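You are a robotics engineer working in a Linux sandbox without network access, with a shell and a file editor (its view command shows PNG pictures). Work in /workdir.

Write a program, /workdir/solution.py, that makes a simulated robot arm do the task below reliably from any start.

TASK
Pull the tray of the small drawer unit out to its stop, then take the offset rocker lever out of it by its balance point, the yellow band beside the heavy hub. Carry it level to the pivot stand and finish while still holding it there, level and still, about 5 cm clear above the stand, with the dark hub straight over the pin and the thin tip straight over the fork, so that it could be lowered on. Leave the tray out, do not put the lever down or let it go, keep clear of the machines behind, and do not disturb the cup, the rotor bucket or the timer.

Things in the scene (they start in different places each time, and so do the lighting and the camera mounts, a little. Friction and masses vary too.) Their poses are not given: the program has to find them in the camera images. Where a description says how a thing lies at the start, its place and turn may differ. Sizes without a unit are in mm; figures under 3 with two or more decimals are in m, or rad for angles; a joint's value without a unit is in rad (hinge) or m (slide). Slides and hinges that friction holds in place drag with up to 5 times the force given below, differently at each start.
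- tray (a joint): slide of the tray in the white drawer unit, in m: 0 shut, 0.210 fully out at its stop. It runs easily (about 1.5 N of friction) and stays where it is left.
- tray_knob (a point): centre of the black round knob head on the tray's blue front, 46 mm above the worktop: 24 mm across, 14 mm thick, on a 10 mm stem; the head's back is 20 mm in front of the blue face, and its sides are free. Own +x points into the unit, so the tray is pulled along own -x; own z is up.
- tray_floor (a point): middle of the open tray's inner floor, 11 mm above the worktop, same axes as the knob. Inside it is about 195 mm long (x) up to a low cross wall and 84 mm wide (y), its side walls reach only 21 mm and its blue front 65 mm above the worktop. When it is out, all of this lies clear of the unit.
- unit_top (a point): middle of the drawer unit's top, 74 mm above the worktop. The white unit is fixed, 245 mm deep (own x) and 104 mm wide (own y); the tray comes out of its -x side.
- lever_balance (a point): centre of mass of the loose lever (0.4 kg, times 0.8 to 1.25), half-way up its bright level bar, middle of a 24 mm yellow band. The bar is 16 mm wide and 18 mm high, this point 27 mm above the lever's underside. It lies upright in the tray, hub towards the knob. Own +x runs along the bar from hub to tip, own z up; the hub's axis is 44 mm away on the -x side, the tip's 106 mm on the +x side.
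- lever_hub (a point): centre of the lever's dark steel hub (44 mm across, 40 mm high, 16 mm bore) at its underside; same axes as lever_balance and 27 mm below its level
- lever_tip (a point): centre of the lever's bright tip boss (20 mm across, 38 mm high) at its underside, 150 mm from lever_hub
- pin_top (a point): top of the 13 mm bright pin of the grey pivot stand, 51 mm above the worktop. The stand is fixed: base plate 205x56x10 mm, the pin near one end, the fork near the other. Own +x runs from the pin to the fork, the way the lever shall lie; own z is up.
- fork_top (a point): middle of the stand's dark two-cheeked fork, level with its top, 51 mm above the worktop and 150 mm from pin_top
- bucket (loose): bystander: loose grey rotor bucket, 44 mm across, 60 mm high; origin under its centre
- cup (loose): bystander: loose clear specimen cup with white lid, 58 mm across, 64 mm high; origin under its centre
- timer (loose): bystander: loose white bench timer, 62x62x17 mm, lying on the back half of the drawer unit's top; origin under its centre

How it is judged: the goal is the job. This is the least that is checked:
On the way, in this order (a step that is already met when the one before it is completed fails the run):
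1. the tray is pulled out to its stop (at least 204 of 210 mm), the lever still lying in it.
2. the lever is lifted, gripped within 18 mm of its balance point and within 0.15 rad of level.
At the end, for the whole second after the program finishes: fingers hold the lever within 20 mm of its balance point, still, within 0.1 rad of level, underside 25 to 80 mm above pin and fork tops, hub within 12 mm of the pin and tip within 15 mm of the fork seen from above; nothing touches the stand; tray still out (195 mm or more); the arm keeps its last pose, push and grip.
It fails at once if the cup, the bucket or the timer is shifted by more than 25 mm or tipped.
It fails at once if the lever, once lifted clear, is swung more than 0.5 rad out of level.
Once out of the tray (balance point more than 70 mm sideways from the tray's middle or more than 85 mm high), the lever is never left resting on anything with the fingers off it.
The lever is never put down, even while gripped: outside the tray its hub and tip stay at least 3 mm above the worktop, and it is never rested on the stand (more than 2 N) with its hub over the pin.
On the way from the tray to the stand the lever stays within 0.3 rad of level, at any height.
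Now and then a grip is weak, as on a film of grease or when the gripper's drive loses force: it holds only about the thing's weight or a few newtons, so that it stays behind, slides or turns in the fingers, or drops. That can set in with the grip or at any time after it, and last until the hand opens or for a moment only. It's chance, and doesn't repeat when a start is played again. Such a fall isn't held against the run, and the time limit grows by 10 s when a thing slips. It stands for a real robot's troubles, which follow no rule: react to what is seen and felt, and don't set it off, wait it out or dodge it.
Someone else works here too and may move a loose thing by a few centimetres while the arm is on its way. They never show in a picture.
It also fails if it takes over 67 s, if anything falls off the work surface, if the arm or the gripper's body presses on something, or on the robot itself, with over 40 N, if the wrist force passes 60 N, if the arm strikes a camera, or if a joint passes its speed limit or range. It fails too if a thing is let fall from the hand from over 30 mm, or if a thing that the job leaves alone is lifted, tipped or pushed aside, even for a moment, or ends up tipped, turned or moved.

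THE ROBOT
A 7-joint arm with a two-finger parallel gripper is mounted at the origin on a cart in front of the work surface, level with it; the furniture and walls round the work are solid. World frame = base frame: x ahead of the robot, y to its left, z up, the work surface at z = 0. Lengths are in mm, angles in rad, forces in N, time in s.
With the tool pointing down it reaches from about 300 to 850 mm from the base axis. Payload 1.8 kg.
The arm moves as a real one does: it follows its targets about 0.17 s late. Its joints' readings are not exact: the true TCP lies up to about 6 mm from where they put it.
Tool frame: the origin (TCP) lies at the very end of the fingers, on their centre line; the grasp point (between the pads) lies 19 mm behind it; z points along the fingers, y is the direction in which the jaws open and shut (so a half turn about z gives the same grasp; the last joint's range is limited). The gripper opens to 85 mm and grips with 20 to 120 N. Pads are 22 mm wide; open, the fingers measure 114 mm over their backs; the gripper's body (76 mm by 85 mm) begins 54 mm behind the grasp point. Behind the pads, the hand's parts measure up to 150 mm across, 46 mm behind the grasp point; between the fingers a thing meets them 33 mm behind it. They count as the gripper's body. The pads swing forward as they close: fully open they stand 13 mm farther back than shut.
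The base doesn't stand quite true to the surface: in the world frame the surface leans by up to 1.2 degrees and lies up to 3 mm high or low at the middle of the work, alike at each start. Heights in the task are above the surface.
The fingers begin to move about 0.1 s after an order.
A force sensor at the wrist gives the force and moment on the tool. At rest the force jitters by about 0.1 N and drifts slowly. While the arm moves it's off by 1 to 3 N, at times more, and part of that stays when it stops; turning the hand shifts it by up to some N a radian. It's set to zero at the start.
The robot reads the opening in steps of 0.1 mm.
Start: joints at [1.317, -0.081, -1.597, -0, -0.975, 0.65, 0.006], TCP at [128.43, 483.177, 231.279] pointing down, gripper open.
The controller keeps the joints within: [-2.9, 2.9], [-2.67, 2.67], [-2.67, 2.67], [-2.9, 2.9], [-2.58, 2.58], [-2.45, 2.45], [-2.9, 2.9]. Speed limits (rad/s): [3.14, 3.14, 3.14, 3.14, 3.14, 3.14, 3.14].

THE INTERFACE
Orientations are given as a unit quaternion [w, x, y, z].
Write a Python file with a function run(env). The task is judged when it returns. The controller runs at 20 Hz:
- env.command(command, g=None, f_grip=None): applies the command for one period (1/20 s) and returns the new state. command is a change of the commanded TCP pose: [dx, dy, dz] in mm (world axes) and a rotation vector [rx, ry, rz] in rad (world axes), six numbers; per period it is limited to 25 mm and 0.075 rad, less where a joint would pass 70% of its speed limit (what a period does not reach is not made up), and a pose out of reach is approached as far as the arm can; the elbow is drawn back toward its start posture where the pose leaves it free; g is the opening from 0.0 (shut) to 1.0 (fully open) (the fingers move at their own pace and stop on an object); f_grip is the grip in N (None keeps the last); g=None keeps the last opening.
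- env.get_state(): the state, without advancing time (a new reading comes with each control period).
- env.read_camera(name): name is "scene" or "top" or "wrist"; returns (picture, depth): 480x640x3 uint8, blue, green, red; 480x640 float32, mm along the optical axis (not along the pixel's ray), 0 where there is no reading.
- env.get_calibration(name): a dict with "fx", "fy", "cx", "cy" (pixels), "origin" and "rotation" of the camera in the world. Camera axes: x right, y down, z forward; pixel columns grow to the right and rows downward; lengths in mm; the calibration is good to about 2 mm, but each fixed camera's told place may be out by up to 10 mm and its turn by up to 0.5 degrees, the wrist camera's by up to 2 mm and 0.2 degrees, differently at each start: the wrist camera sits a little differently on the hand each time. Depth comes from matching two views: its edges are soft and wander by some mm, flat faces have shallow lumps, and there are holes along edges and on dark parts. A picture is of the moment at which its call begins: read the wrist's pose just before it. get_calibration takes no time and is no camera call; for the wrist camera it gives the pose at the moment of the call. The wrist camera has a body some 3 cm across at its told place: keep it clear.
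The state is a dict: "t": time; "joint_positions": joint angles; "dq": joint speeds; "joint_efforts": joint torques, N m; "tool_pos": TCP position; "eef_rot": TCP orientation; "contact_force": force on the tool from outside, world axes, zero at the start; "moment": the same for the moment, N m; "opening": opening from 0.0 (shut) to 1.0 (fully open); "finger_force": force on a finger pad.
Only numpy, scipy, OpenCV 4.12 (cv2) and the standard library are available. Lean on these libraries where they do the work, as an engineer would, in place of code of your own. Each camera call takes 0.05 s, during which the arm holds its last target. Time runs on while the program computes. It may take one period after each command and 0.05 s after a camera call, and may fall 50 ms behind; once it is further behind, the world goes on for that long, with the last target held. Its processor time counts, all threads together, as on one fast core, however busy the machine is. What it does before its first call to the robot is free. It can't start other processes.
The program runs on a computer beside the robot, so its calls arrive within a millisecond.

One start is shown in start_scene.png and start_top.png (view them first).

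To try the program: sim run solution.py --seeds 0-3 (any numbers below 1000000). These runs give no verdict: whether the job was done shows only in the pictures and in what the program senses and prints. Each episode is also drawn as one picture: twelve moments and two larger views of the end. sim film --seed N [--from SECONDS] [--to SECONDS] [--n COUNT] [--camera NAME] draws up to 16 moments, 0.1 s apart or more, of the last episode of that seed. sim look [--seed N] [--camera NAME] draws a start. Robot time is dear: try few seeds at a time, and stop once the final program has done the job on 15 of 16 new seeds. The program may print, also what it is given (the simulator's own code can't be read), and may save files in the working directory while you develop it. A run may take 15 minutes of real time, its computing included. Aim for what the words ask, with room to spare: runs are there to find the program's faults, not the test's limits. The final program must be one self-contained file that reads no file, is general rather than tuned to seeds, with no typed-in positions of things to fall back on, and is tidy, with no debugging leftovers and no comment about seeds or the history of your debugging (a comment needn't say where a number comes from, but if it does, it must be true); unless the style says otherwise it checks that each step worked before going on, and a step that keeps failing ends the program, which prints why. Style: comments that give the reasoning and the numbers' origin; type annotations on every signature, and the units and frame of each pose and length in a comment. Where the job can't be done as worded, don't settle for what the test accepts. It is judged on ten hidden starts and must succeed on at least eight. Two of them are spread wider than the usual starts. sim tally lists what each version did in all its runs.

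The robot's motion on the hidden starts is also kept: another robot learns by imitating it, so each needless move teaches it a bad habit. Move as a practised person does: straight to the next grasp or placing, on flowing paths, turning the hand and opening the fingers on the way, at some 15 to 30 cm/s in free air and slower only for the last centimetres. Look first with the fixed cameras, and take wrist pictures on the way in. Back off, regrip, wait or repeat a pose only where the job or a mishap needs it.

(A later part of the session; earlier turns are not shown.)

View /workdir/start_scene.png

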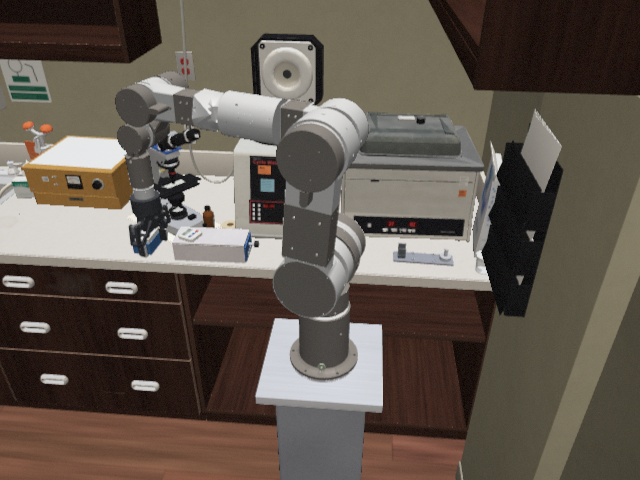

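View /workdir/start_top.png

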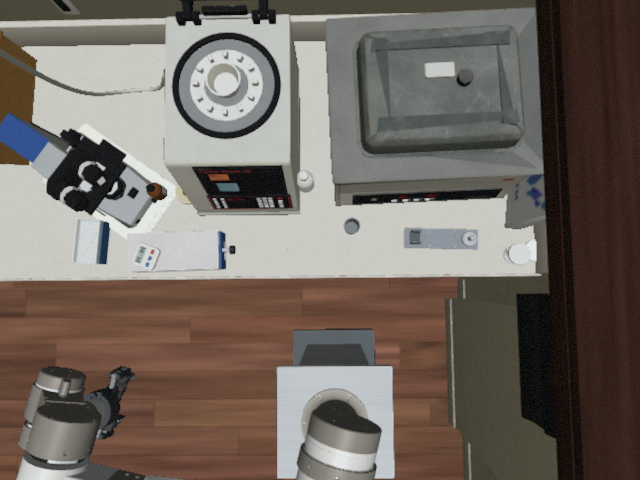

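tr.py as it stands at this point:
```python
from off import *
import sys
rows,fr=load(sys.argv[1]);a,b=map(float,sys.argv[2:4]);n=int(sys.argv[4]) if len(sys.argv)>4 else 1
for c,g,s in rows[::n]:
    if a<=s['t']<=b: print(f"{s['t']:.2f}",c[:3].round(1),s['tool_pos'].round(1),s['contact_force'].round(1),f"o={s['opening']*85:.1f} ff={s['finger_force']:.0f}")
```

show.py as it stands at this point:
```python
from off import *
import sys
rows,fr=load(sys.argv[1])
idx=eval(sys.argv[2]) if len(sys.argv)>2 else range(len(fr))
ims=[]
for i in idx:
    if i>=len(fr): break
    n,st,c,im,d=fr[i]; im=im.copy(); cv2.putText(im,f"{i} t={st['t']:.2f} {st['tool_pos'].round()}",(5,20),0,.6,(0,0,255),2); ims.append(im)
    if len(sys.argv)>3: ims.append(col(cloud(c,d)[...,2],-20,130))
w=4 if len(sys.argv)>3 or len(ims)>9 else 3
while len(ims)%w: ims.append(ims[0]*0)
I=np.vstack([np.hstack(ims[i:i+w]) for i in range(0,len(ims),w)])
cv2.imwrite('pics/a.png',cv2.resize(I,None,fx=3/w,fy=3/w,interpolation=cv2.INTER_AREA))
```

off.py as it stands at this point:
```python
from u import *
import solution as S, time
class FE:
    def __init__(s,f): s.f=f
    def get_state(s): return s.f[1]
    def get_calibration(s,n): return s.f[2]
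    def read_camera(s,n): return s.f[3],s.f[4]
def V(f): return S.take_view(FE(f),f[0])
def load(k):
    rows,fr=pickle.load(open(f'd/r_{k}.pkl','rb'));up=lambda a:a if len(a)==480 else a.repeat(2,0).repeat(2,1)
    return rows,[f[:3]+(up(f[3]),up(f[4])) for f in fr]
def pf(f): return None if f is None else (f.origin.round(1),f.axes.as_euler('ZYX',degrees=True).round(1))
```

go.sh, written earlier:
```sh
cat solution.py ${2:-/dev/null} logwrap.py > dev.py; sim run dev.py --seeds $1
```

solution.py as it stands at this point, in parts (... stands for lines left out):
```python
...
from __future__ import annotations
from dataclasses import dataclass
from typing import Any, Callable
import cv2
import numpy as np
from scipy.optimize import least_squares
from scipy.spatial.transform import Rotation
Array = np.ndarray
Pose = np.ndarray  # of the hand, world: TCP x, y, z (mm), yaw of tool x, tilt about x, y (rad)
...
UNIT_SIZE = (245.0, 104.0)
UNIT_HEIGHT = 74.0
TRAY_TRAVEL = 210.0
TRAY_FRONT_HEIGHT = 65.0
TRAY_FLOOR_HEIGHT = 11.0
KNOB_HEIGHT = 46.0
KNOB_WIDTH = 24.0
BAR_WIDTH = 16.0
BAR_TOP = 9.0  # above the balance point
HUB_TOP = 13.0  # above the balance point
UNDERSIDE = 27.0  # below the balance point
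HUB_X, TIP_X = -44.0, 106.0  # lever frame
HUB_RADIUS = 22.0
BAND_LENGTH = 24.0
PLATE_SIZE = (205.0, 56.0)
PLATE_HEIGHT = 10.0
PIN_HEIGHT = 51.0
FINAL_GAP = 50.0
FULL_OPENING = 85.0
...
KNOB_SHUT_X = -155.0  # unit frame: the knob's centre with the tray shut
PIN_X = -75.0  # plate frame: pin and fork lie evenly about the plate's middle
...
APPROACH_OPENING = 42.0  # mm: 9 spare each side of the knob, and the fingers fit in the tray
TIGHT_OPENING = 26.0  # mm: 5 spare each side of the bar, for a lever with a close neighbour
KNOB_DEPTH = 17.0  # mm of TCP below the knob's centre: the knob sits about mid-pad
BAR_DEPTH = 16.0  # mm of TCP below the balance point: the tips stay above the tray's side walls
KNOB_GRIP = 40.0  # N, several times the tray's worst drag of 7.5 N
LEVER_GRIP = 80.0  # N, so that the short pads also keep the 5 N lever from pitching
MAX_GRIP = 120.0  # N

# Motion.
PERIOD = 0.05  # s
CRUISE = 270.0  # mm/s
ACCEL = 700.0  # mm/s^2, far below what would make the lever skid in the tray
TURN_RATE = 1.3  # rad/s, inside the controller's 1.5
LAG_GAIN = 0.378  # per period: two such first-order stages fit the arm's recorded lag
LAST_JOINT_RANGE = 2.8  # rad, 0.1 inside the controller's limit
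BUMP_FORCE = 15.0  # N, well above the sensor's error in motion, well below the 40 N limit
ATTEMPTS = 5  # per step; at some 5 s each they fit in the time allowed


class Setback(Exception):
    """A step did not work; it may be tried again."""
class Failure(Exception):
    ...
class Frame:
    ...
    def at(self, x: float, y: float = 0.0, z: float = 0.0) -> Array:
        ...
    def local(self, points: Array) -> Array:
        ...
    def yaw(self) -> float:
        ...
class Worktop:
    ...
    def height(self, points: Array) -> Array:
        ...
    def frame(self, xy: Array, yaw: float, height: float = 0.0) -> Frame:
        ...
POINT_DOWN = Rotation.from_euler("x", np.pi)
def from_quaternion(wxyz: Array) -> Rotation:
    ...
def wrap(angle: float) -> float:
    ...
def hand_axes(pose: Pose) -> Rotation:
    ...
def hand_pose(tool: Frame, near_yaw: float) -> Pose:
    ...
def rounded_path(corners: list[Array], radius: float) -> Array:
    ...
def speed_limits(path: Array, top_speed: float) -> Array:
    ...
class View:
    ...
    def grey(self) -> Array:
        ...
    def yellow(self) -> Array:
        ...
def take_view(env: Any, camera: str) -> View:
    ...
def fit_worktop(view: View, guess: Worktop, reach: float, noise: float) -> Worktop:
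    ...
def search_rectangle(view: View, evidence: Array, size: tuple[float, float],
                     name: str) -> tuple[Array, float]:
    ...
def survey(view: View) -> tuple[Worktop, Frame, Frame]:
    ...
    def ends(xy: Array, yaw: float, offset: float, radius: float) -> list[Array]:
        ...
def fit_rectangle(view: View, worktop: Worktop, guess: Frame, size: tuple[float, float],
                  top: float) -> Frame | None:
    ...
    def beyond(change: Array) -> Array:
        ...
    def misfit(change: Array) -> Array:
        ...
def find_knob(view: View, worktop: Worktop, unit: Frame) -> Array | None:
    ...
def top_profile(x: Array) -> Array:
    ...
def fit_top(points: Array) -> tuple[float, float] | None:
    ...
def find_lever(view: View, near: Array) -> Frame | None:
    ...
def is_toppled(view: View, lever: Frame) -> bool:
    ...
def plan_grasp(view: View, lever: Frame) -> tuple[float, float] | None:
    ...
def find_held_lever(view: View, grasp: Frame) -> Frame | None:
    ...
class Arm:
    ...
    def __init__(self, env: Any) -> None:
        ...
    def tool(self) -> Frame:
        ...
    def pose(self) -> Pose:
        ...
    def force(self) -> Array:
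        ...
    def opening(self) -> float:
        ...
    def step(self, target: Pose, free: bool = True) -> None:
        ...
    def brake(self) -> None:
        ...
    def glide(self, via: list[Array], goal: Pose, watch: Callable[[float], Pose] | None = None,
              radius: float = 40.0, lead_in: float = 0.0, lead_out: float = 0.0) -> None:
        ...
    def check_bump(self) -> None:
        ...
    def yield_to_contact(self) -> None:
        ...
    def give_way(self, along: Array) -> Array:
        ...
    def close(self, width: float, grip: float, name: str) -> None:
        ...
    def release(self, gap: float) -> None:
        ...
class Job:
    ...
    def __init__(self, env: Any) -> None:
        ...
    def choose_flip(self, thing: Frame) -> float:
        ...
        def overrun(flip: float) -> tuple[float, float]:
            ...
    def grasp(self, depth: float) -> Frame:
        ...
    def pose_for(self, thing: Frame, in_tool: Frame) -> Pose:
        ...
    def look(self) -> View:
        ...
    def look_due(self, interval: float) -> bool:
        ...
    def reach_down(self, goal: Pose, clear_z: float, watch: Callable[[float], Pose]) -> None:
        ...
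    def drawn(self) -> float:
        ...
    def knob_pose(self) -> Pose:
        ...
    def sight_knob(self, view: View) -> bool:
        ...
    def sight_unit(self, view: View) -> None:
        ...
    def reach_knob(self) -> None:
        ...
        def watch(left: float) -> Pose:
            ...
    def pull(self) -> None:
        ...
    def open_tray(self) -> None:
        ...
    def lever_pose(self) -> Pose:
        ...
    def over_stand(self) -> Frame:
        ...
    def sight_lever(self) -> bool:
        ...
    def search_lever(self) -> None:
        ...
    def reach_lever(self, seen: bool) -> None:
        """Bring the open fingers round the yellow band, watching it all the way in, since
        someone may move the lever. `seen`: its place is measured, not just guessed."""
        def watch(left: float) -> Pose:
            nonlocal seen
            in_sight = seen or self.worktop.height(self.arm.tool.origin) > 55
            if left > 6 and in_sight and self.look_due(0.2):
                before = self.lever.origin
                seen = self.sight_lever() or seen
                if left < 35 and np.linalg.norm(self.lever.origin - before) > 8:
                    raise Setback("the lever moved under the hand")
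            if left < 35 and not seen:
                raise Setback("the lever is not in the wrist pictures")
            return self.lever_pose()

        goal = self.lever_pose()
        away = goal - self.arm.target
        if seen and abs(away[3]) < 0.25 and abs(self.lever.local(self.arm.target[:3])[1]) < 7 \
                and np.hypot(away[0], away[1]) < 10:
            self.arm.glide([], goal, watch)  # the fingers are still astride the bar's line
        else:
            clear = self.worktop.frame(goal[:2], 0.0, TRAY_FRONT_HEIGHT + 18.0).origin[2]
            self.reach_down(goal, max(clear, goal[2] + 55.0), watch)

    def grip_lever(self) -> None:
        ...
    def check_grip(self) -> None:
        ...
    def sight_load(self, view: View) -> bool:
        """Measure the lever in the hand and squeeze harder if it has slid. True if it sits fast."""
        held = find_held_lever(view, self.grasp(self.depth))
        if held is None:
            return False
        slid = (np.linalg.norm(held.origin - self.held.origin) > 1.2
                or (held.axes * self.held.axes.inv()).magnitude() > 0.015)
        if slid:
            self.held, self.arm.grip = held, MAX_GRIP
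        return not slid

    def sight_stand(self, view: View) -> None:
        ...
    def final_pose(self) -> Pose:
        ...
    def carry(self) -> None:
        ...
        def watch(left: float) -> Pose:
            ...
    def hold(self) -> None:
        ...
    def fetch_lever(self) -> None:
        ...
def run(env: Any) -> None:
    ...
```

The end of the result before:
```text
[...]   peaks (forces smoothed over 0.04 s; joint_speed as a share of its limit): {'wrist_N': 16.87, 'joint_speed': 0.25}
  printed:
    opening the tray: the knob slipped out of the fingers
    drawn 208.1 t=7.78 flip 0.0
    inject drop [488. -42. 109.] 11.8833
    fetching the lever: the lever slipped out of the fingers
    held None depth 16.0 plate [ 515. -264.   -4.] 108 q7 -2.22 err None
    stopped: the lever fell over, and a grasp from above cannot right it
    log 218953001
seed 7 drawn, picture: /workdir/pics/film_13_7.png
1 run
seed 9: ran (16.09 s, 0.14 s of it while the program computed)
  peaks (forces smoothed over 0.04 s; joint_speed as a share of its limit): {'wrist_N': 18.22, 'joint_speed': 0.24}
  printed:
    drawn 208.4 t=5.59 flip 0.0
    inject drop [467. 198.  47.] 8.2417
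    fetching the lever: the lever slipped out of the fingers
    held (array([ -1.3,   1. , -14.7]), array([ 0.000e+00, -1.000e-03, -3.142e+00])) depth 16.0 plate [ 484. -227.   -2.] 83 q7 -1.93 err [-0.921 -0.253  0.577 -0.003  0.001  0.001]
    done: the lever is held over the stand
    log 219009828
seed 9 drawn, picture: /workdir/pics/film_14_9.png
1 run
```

```bash
cd /workdir; python3 tr.py 219009828 4.6 5.8;  python3 tr.py 219009828 8.0 12.2; python3 show.py 218925863 "range(3,40,2)"
```

View /workdir/pics/film_12_20.png

View /workdir/pics/a.png

```text
4.64 [-0.1 -3.3 -0.1] [466.  121.5  32.9] [-0.7  4.7 -6.2] o=22.4 ff=42
4.69 [-0.  -2.8 -0.2] [465.9 115.6  32.8] [-0.4  2.9 -8.6] o=22.4 ff=42
4.74 [-0.  -2.3 -0.3] [465.7 110.8  32.8] [  0.3   2.6 -12. ] o=22.4 ff=42
4.79 [-0.  -1.9 -0.4] [465.6 106.9  32.8] [  0.6   3.3 -13.1] o=22.4 ff=42
4.84 [-0.  -1.5 -0.4] [465.5 103.7  32.7] [  0.4   3.5 -15. ] o=22.4 ff=41
4.89 [-0.  -1.3 -0.5] [465.3 100.1  33.6] [-2.5  0.4 -0.1] o=27.4 ff=0
4.94 [-0.  -1.1 -0. ] [467.5  98.   35.7] [-3.6  2.4  0.9] o=28.1 ff=0
4.99 [-0.1 -1.1 -0. ] [467.6  96.5  35.6] [-1.  -0.1 -0.3] o=28.1 ff=0
5.04 [-0.  -1.1 -0. ] [467.5  94.9  35.3] [-1.3  0.7 -0.4] o=28.1 ff=0
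5.09 [-0.  -1.1 -0. ] [465.4  94.   35.1] [-3.6  2.5 21. ] o=22.4 ff=34
5.14 [-0.  -1.1  0.6] [465.4  93.2  35.2] [-4.9  3.8 16.8] o=22.3 ff=42
5.19 [-0.1 -1.1  0.5] [465.3  91.7  35.2] [-5.3  2.3 11.8] o=22.3 ff=42
5.24 [-0.1 -1.1  0.3] [465.3  90.7  35.3] [-4.3  3.4  8.2] o=22.3 ff=41
5.29 [-0.1 -1.1  0.2] [465.3  89.7  35.3] [-3.4  3.4  4.1] o=22.3 ff=41
5.34 [-0.  -1.1  0. ] [465.3  89.6  35.3] [-3.6  9.1  1.3] o=22.3 ff=41
5.39 [0.1 3.6 0. ] [465.3  89.5  35.3] [-3.1 13.1 -1. ] o=22.3 ff=40
5.44 [0. 0. 0.] [465.3  89.6  35.3] [-3.  13.3 -2.4] o=22.3 ff=40
5.49 [0. 0. 0.] [465.3  89.6  35.4] [-3.2 12.2 -2.9] o=22.3 ff=40
5.54 [0. 0. 0.] [466.   86.9  35.3] [ 0.4 -2.5 -0.3] o=28.2 ff=0
5.59 [0. 0. 0.] [467.7  86.2  36.1] [ 1.3 -3.4  0.3] o=35.6 ff=0
5.69 [0.  0.  1.8] [466.6  86.6  35.5] [-0.4 -2.3 -0.8] o=41.9 ff=0
5.74 [-0.1  0.1  2.6] [466.8  86.6  35.6] [ 0.3 -1.4 -0.4] o=42.1 ff=0
5.79 [-0.1  0.1  3.8] [467.2  87.6  36.3] [ 0.4  1.1 -0.8] o=42.1 ff=0
8.04 [-0.  -0.   7.5] [470.2 199.1  25.1] [ 2.7  1.3 -6. ] o=14.4 ff=79
8.09 [ 0.1 -0.1  9.5] [466.1 197.5  26.9] [-0.8 -0.1 -6.2] o=14.4 ff=79
8.19 [ 0.5  0.1 11.4] [462.9 196.2  38.4] [-0.9 -3.1 -6.6] o=14.4 ff=79
8.24 [ 0.8  0.2 12.9] [467.  198.   46.6] [ 2.9  0.3 -5.4] o=14.4 ff=79
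8.29 [ 0.3 -0.  12. ] [469.6 198.9  55.3] [ 1.2 -0.7 -4.2] o=14.4 ff=79
8.34 [ 0.1 -1.2 10. ] [469.3 198.9  65.4] [ 1.  -0.2 -6.4] o=14.4 ff=79
8.39 [ 0.2 -3.1  7.6] [469.6 199.1  76.9] [-1.6 -0.9 -2.6] o=19.6 ff=0
8.44 [ 0.2 -4.9  5.2] [472.  200.1  89.2] [-0.5 -1.  -1.5] o=20.4 ff=0
8.54 [ 0.5 -6.9  8. ] [474.6 197.6 107.7] [-0.8 -1.7  2.8] o=20.4 ff=0
8.59 [ 0.3 -9.5  5.7] [474.  194.5 112.3] [-0.9  1.4  0.5] o=20.4 ff=0
8.64 [  0.5 -11.4   4.3] [472.1 189.3 115.9] [-1.2  1.9 -1.5] o=14.5 ff=0
8.69 [  0.7 -13.1   4.5] [471.5 181.4 120.3] [-1.1  2.1 -1.5] o=7.1 ff=0
8.74 [ 0.6 -9.7  3.4] [472.7 172.1 125.7] [-1.3  1.8  0. ] o=0.7 ff=0
8.79 [ 0.4 -6.3  2.2] [474.6 161.5 131.5] [-0.5  0.6  0.5] o=0.0 ff=0
8.84 [ 0.  -2.8  0.8] [476.3 151.4 136.8] [ 0.2 -1.1 -0.2] o=0.0 ff=0
8.89 [-0.3  0.4 -0.4] [477.4 143.1 140.9] [2.3 0.  0.5] o=0.0 ff=0
8.94 [0. 0. 0.] [478.  137.3 143.7] [-0.  -0.6 -0.6] o=0.0 ff=0
8.99 [0. 0. 0.] [478.3 134.3 145.1] [ 0.5 -0.5 -0.2] o=5.9 ff=0
9.04 [0. 0. 0.] [478.1 132.9 145.5] [-0.3 -0.8 -0.6] o=13.3 ff=0
9.09 [0. 0. 0.] [477.3 132.  145. ] [-0.9 -0.6 -0.6] o=20.7 ff=0
9.14 [0. 0. 0.] [476.3 131.5 144.2] [-0.7  0.1  0. ] o=28.2 ff=0
9.19 [0. 0. 0.] [475.5 131.3 143.5] [-0.2  0.2 -0.4] o=35.6 ff=0
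9.29 [-0.4  1.3 -1.1] [475.  131.1 143. ] [-0.   0.  -0.1] o=41.9 ff=0
9.34 [-0.6  2.2 -1.7] [474.9 131.1 142.8] [-0.   0.2 -0.2] o=42.1 ff=0
9.39 [-0.9  3.1 -2.4] [474.5 131.1 142.4] [ 0.1  0.1 -0.4] o=42.1 ff=0
9.49 [-1.2  4.2 -3.3] [472.2 132.1 140.5] [-0.7 -0.3 -0.7] o=42.1 ff=0
9.54 [-1.5  5.7 -4.4] [471.4 133.8 139.4] [-0.2 -0.6 -0.6] o=42.1 ff=0
9.59 [-1.9  7.  -5.6] [471.  136.3 138.2] [-1.3 -1.5 -0.1] o=42.1 ff=0
9.69 [-2.3  8.5 -6.8] [470.3 146.5 132.6] [ 0.6  0.1 -1. ] o=42.1 ff=0
9.74 [-2.9  9.4 -7.8] [468.5 150.3 128.4] [ 0.2 -0.8  1. ] o=42.1 ff=0
9.79 [-2.9  9.7 -9.4] [467.3 156.1 124. ] [ 0.1 -2.1  1.2] o=42.1 ff=0
9.89 [ -2.5   8.4 -10.8] [463.  172.4 111.3] [0.7 0.4 0.3] o=42.1 ff=0
9.94 [ -1.7   5.6 -11.1] [460.  177.7 104.8] [-1.1 -1.1  0.3] o=42.1 ff=0
9.99 [ -0.9   3.3 -10.2] [459.4 183.5  98.4] [ 0.  -0.4  0.2] o=42.1 ff=0
10.09 [-0.6  1.8 -9. ] [456.9 194.2  81.1] [-1.9  1.  -0.8] o=42.1 ff=0
10.14 [-0.2  0.5 -7.2] [453.8 196.   73.1] [-2.4  0.1 -0.9] o=42.1 ff=0
10.19 [ 0.2  0.1 -5.8] [453.6 198.   66.7] [-0.6 -0.2 -0.5] o=42.1 ff=0
10.29 [ 0.1 -0.1 -4.8] [454.3 200.6  54.6] [ 1.1 -0.2 -0.9] o=42.1 ff=0
10.34 [-0.1 -0.  -3.8] [453.2 200.4  49.8] [-0.5 -0.5 -1.1] o=42.1 ff=0
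10.39 [ 0.   0.  -3.1] [453.7 200.8  46.2] [ 0.7  0.1 -0.7] o=42.1 ff=0
10.49 [-0.1 -0.  -2.6] [454.8 201.2  39.7] [-0.5  0.1 -0.3] o=42.1 ff=0
10.54 [-0.2  0.  -2.1] [454.2 201.   37.1] [-0.4 -0.2 -0.2] o=42.1 ff=0
10.59 [-0.1  0.  -1.8] [454.3 201.2  35.1] [-0.5 -0.4 -0.1] o=42.1 ff=0
10.64 [-0.1  0.1 -1.5] [454.7 201.4  33.2] [ 0.4 -0.3 -1.5] o=42.1 ff=0
10.69 [-0.1  0.  -0.9] [454.6 201.4  31.2] [-0.7 -0.8 -0.9] o=42.1 ff=0
10.74 [-0.1  0.  -0. ] [454.3 201.3  29.4] [ 0.3 -0.2 -0.5] o=42.1 ff=0
10.79 [-0.1  0.1  0. ] [453.8 201.3  27.8] [-0.7 -0.4 -0.6] o=42.1 ff=0
10.84 [-0.   0.1  0.1] [453.5 201.2  26.9] [ 0.  -0.2 -0.1] o=42.1 ff=0
10.89 [0. 0. 0.] [453.5 201.3  26.5] [ 0.  -0.1 -0.1] o=42.1 ff=0
10.94 [0. 0. 0.] [453.7 201.4  26.4] [ 0.1 -0.4 -0.5] o=36.1 ff=0
10.99 [0. 0. 0.] [453.9 201.6  26.4] [ 0.2  0.2 -0.2] o=28.8 ff=0
11.04 [0. 0. 0.] [453.9 201.6  26.4] [-0.2  0.1 -0.6] o=21.4 ff=0
11.09 [0. 0. 0.] [453.6 201.5  26.6] [-2.2  0.3  9. ] o=14.5 ff=68
11.14 [0.  0.  0.3] [454.7 202.   26.6] [ 0.9  0.1 10.1] o=14.4 ff=83
11.24 [ 0.  -0.   1.8] [454.7 202.   26.7] [ 0.6 -0.2  2.2] o=14.4 ff=81
11.29 [-0.1 -0.   2.6] [454.7 202.   26.7] [0.4 0.  1.7] o=14.4 ff=81
11.34 [-0.1 -0.   3.8] [454.7 202.   26.7] [0.3 0.3 2.1] o=14.4 ff=81
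11.39 [-0.1 -0.1  5.4] [454.7 202.   26.7] [ 1.1 -0.   0.3] o=14.4 ff=81
11.44 [-0.1 -0.1  7.3] [453.2 201.4  27. ] [ 1.8  0.8 -4.8] o=14.4 ff=80
11.49 [ 0.1 -0.1  9.4] [448.6 199.4  28.6] [-1.  -1.5 -5.2] o=14.4 ff=80
11.59 [ 0.6  0.1 11.3] [447.7 198.9  40.5] [-3.3 -2.4 -4.6] o=14.4 ff=80
11.64 [ 0.6  0.1 12.8] [450.1 200.4  48.4] [-2.4  0.4 -6.5] o=14.4 ff=80
11.69 [ 0.3 -0.1 11.9] [451.7 200.8  56.5] [-0.8 -0.1 -6.8] o=14.4 ff=80
11.74 [ 0.2 -1.1  9.9] [451.4 200.7  66.2] [ 0.1  0.3 -6.7] o=14.4 ff=80
11.79 [ 0.4 -3.1  7.6] [451.8 201.2  77.3] [-1.7  1.7 -5.1] o=14.4 ff=80
11.84 [ 0.4 -4.9  5.2] [453.7 201.8  88.8] [-0.9  0.1 -3.5] o=14.4 ff=80
11.94 [ 0.4 -7.1  3.1] [457.3 199.3 107.5] [ 0.7 -0.1 -2.4] o=14.4 ff=80
11.99 [ 0.2 -9.7  0.7] [457.5 196.5 112.3] [ 1.   1.1 -1.8] o=14.4 ff=80
12.04 [  0.3 -11.6  -0.8] [456.6 192.  114.7] [-0.7  0.6 -4.7] o=14.4 ff=80
12.09 [  0.6 -13.4  -0.8] [456.1 184.5 116.9] [-3.   1.8 -6. ] o=14.4 ff=80
12.14 [  0.7 -13.9  -0.7] [458.6 175.9 119.6] [-0.9  2.6 -5. ] o=14.4 ff=80
12.19 [  0.5 -13.9  -0.7] [460.5 165.6 121.1] [ 0.1  0.3 -5.1] o=14.4 ff=80
```

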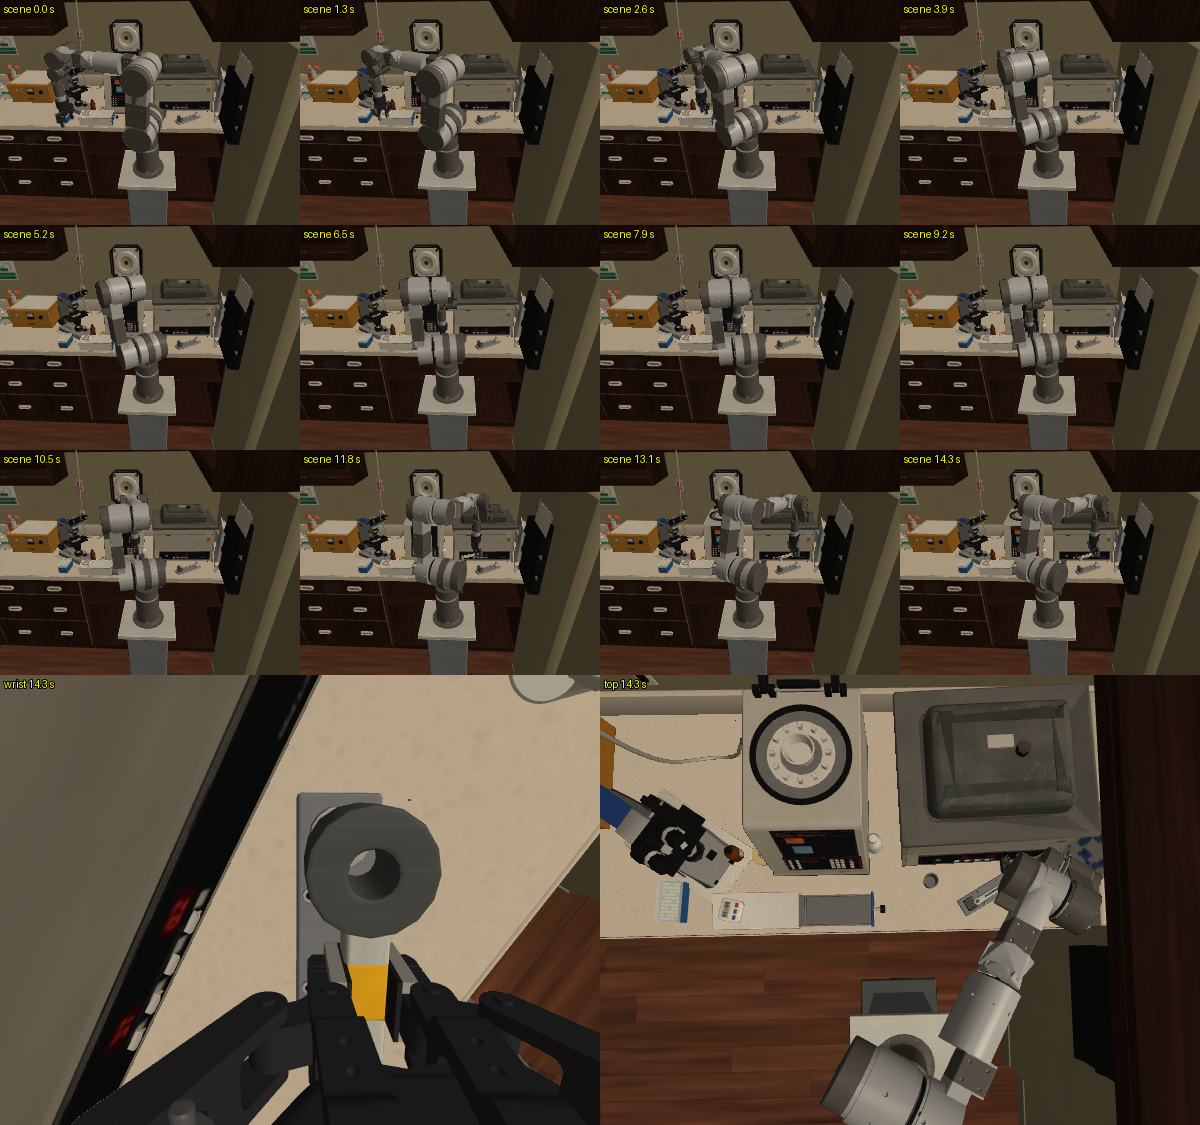

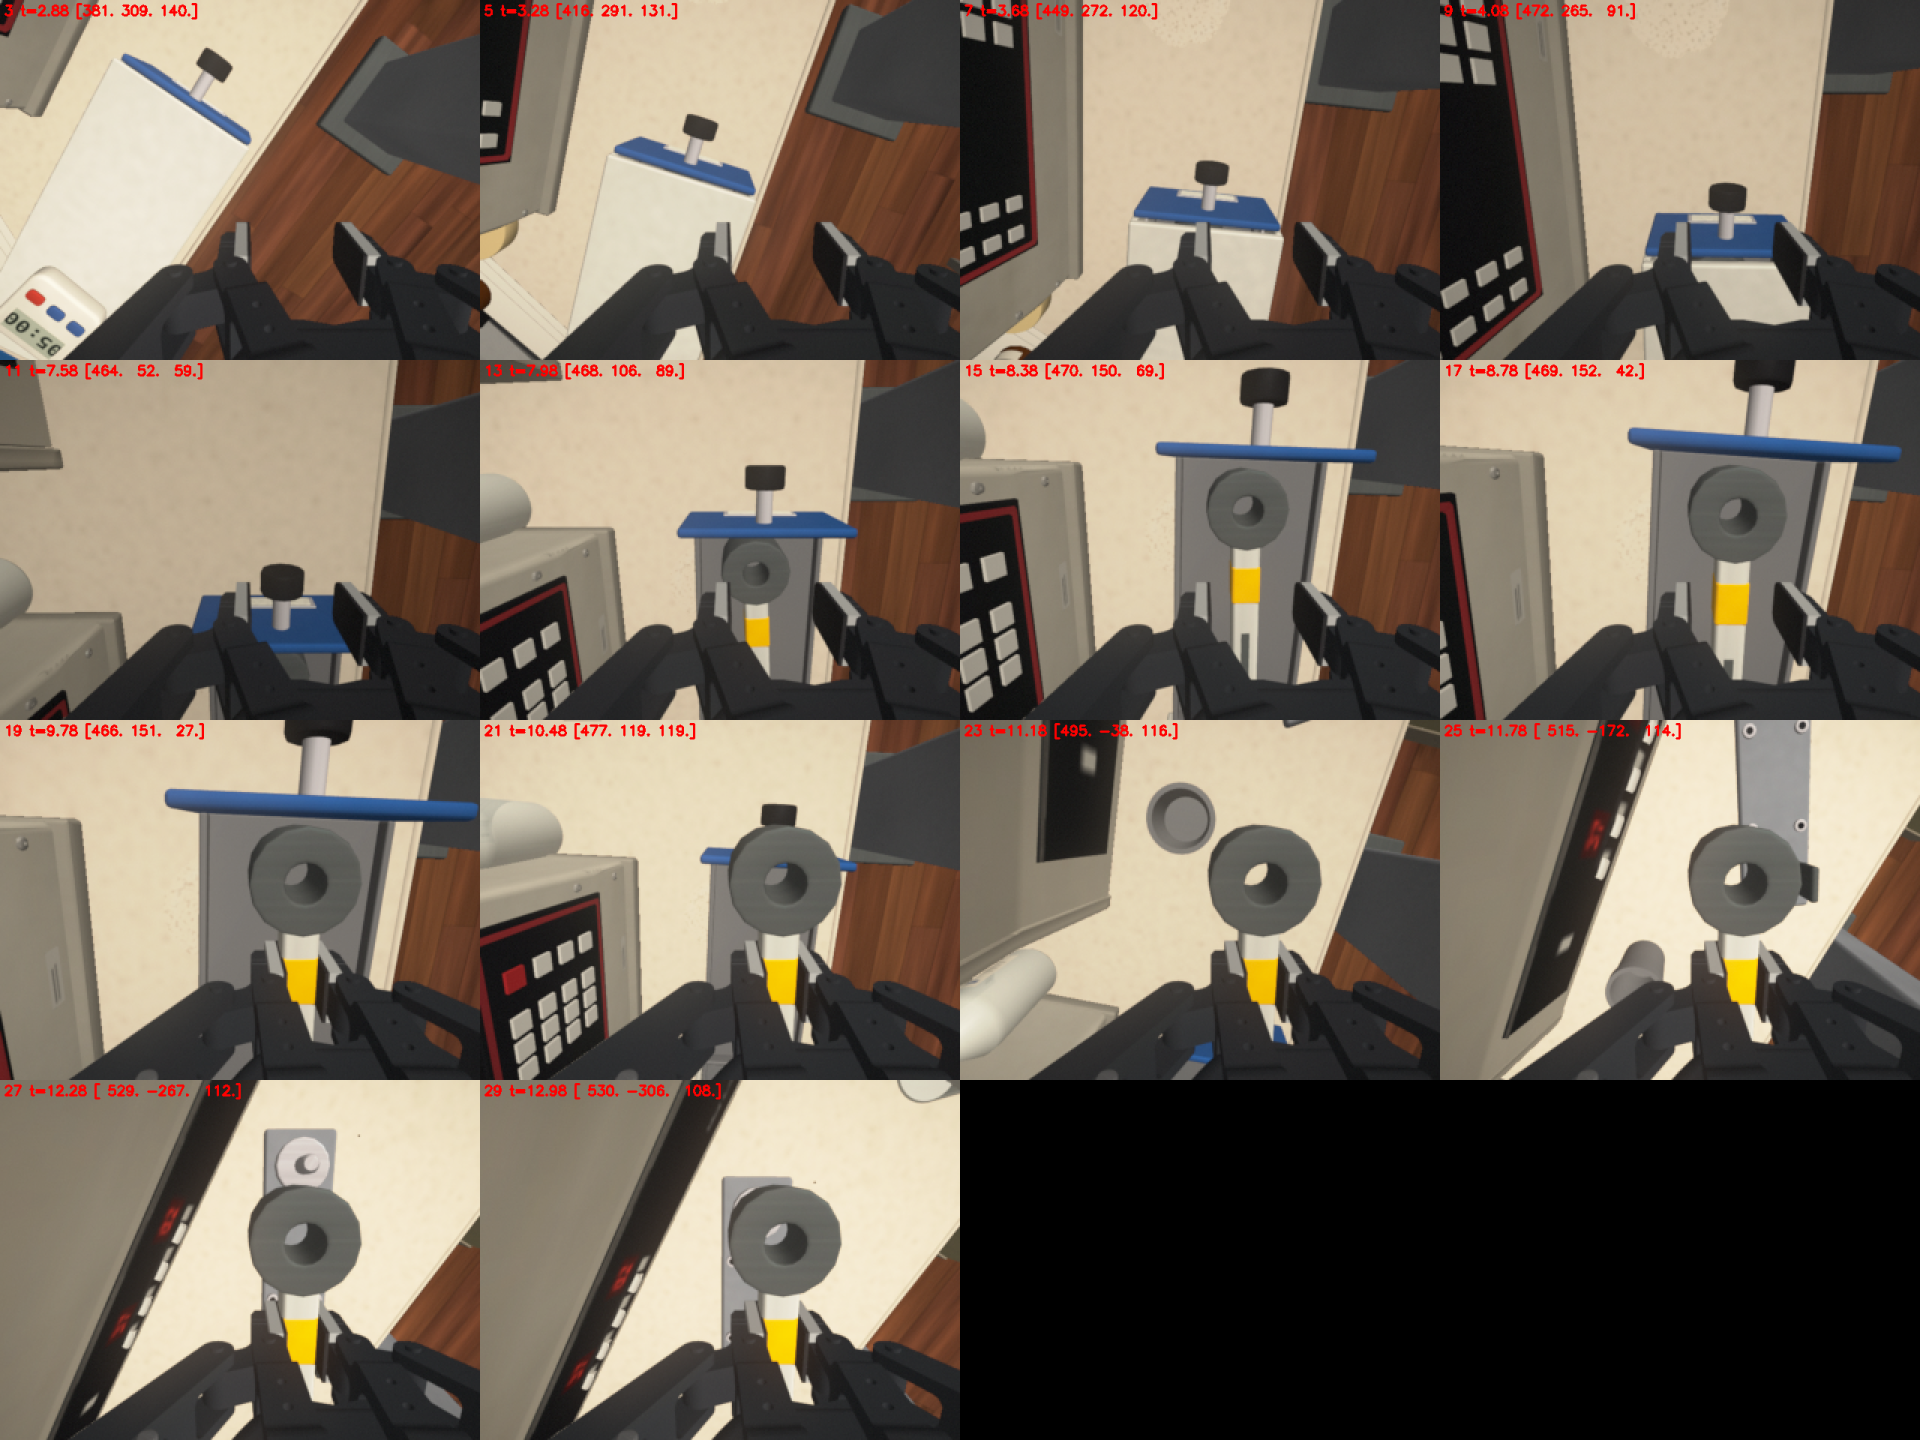

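```bash
cd /workdir; python3 - <<'E'
s=open('solution.py').read()
def rep(a,b):
    global s
    assert s.count(a)==1,a
    s=s.replace(a,b)
rep("LAST_JOINT_RANGE = 2.8  # rad, 0.1 inside","LAST_JOINT_RANGE = 2.83  # rad, a little inside")
rep('''        away = goal - self.arm.target
        if seen and abs(away[3]) < 0.25 and abs(self.lever.local(self.arm.target[:3])[1]) < 7 \\
                and np.hypot(away[0], away[1]) < 10:
            self.arm.glide([], goal, watch)  # the fingers are still astride the bar's line
''','''        x, y, _ = self.lever.local(self.arm.target[:3])
        astride = -10 < x < 30 and abs(y) < 7 and abs(goal[3] - self.arm.target[3]) < 0.25
        if seen and astride:
            self.arm.glide([], goal, watch)
''')
rep('''        if held is None:
            return False
        slid''','''        if held is None or held.origin[2] > BAR_TOP:  # below the fingertips it is already falling
            return False
        slid''')
open('solution.py','w').write(s)
E
cat > t7.py <<'E'
from off import *
rows,fr=load(218925863)
w,u,p=S.survey(V(fr[0]))
for i in range(25,30):
    v=V(fr[i]);w=S.fit_worktop(v,w,15,2);r=S.fit_rectangle(v,w,p,S.PLATE_SIZE,10);p=r or p
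    P=v.points.reshape(-1,3);P=P[np.isfinite(P[:,0])];L=p.local(P)
    k=(L[:,2]>46)&(L[:,2]<56)&(np.hypot(L[:,0]+75,L[:,1])<20)
    print(i,pf(r),'pin',L[k].mean(0) if k.sum()>10 else None,k.sum())
k=(L[:,2]>101+36)&(L[:,2]<101+45)&(np.hypot(L[:,0]+75,L[:,1])<30);print('hub top',np.percentile(L[k],[1,99],axis=0).mean(0))
for z in range(20,260,40):
    k=(abs(P[:,2]-z)<15)&(P[:,0]>585)
    if k.any():print(z,np.percentile(P[k,0],[2,50]))
print(fr[29][1]['tool_pos'],fr[29][2]['origin'])
E
python3 t7.py; sh go.sh 30-37 dbg.py | grep -v drawn,
```

```text
25 None pin None 0
26 None pin None 0
27 (array([ 510.1, -277.7,   -4. ]), array([120. ,  -1. ,   0.2])) pin [-75.392  -1.41   50.031] 126
28 (array([ 509.9, -277.6,   -3.9]), array([119.8,  -1. ,   0.2])) pin None 9
29 (array([ 510.1, -277.5,   -3.9]), array([119.7,  -1. ,   0.2])) pin None 1
hub top [-72.028  -3.1   139.743]
20 [596.692 602.159]
60 [599.837 607.823]
100 [611.317 618.934]
140 [620.237 623.446]
180 [587.58  625.939]
[ 529.977 -306.166  107.925] [ 585.07  -354.32   248.687]
seed 30: ran (12.43 s, 0.13 s of it while the program computed)
  peaks (forces smoothed over 0.04 s; joint_speed as a share of its limit): {'wrist_N': 17.45, 'joint_speed': 0.25}
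  printed:
    drawn 208.8 t=5.28 flip 0.0
    held (array([ -1.4,   0.1, -16.3]), array([ 0.   , -0.   , -3.142])) depth 16.0 plate [ 447. -279.   -4.] 82 q7 -2.03 err [-0.878 -0.363  0.601  0.002  0.     0.001]
    done: the lever is held over the stand
    log 219118407
seed 31: ran (12.55 s, 0.15 s of it while the program computed)
  peaks (forces smoothed over 0.04 s; joint_speed as a share of its limit): {'wrist_N': 20.68, 'joint_speed': 0.22}
  printed:
    drawn 208.1 t=5.50 flip 0.0
    held (array([ -1.2,   2. , -16.3]), array([ 0.   , -0.   , -3.142])) depth 16.0 plate [ 502. -302.   -4.] 83 q7 -2.02 err [-1.066 -1.44   0.234  0.003  0.     0.003]
    done: the lever is held over the stand
    log 219111171
seed 32: ran (12.48 s, 0.13 s of it while the program computed)
  peaks (forces smoothed over 0.04 s; joint_speed as a share of its limit): {'wrist_N': 18.25, 'joint_speed': 0.25}
  printed:
    drawn 208.2 t=5.38 flip 0.0
    held (array([ -2.8,   0.5, -16. ]), array([ 0.000e+00, -3.000e-03, -3.142e+00])) depth 16.0 plate [ 479. -292.   -4.] 78 q7 -1.96 err [-0.887 -0.76   0.511 -0.002 -0.     0.002]
    done: the lever is held over the stand
    log 219117876
seed 33: ran (12.34 s, 0.14 s of it while the program computed)
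  peaks (forces smoothed over 0.04 s; joint_speed as a share of its limit): {'wrist_N': 17.89, 'joint_speed': 0.26}
  printed:
    drawn 208.6 t=5.54 flip 0.0
    held (array([ -0.9,   0.8, -16. ]), array([ 0.   , -0.   , -3.142])) depth 16.0 plate [ 514. -252.   -4.] 75 q7 -1.81 err [-0.52  -0.167  0.378 -0.001  0.001  0.001]
    done: the lever is held over the stand
    log 219116044
seed 34: ran (12.88 s, 0.13 s of it while the program computed)
  peaks (forces smoothed over 0.04 s; joint_speed as a share of its limit): {'wrist_N': 19.12, 'joint_speed': 0.25}
  printed:
    drawn 208.6 t=5.33 flip 0.0
    held (array([ -0.8,  -0.7, -15.8]), array([ 0.   ,  0.   , -3.142])) depth 16.0 plate [ 488. -338.   -5.] 102 q7 -2.41 err [-1.331  0.245  0.236 -0.002  0.002  0.003]
    done: the lever is held over the stand
    log 219145827
seed 35: ran (12.34 s, 0.14 s of it while the program computed)
  peaks (forces smoothed over 0.04 s; joint_speed as a share of its limit): {'wrist_N': 22.83, 'joint_speed': 0.27}
  printed:
    drawn 208.8 t=5.29 flip 0.0
    held (array([ -0.9,   0.2, -16.1]), array([ 0.   ,  0.   , -3.142])) depth 16.0 plate [ 470. -251.   -5.] 73 q7 -1.82 err [-1.02e+00 -8.14e-01  6.96e-01 -3.00e-03 -0.00e+00  1.00e-03]
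    done: the lever is held over the stand
    log 219149009
seed 36: ran (12.59 s, 0.14 s of it while the program computed)
  peaks (forces smoothed over 0.04 s; joint_speed as a share of its limit): {'wrist_N': 22.1, 'joint_speed': 0.24}
  printed:
    drawn 208.2 t=5.39 flip 0.0
    held (array([ -0.8,   0.8, -16.4]), array([ 0.   , -0.   , -3.142])) depth 16.0 plate [ 468. -320.   -6.] 89 q7 -2.19 err [-0.801 -0.184  0.352 -0.002  0.002  0.001]
    done: the lever is held over the stand
    log 219152007
seed 37: ran (11.98 s, 0.13 s of it while the program computed)
  peaks (forces smoothed over 0.04 s; joint_speed as a share of its limit): {'wrist_N': 19.98, 'joint_speed': 0.25}
  printed:
    drawn 208.5 t=5.28 flip 0.0
    held (array([ -0.9,  -0.5, -16.2]), array([ 0.000e+00, -1.000e-03, -3.142e+00])) depth 16.0 plate [ 479. -154.   -4.] 97 q7 -2.06 err [-5.250e-01 -1.500e+00  1.078e+00  1.000e-03 -1.000e-03  1.000e-03]
    done: the lever is held over the stand
    log 219150459
8 run
```

```bash
cd /workdir; (cat dbg.py inj.py; echo "KNOB_AT=0; DROP=lambda p:p[2]>92") > x2.py; sh go.sh 30 x2.py
(cat dbg.py inj.py; echo "KNOB_AT=0; DROP=lambda p:p[1]<-335") > x2.py; sh go.sh 36 x2.py; sim film --seed 30 --from 8.2 --to 13 --n 16 --camera wrist;  sim film --seed 36 --from 10.6 --to 15.4 --n 16 --camera wrist
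```

```text
seed 30: ran (11.47 s, 0.12 s of it while the program computed)
  peaks (forces smoothed over 0.04 s; joint_speed as a share of its limit): {'wrist_N': 17.44, 'joint_speed': 0.25}
  printed:
    drawn 208.5 t=5.22 flip 0.0
    inject drop [470. 151.  95.] 8.1167
    fetching the lever: the lever slipped out of the fingers
    held None depth 16.0 plate [ 454. -279.   -4.] 84 q7 -1.23 err None
    stopped: the lever fell where the fingers would knock something
    log 219207514
seed 30 drawn, picture: /workdir/pics/film_23_30.png
1 run
seed 36: ran (13.52 s, 0.07 s of it while the program computed)
  peaks (forces smoothed over 0.04 s; joint_speed as a share of its limit): {'wrist_N': 22.26, 'joint_speed': 0.24}
  printed:
    drawn 208.4 t=5.28 flip 0.0
    inject drop [ 470. -337.  108.] 10.575
    fetching the lever: the lever slipped out of the fingers
    held None depth 11.3 plate [ 468. -321.   -6.] 89 q7 -2.15 err None
    stopped: the lever fell where the fingers would knock something
    log 219240853
seed 36 drawn, picture: /workdir/pics/film_24_36.png
1 run
picture: /workdir/pics/part_2_30.png
picture: /workdir/pics/part_3_36.png
```

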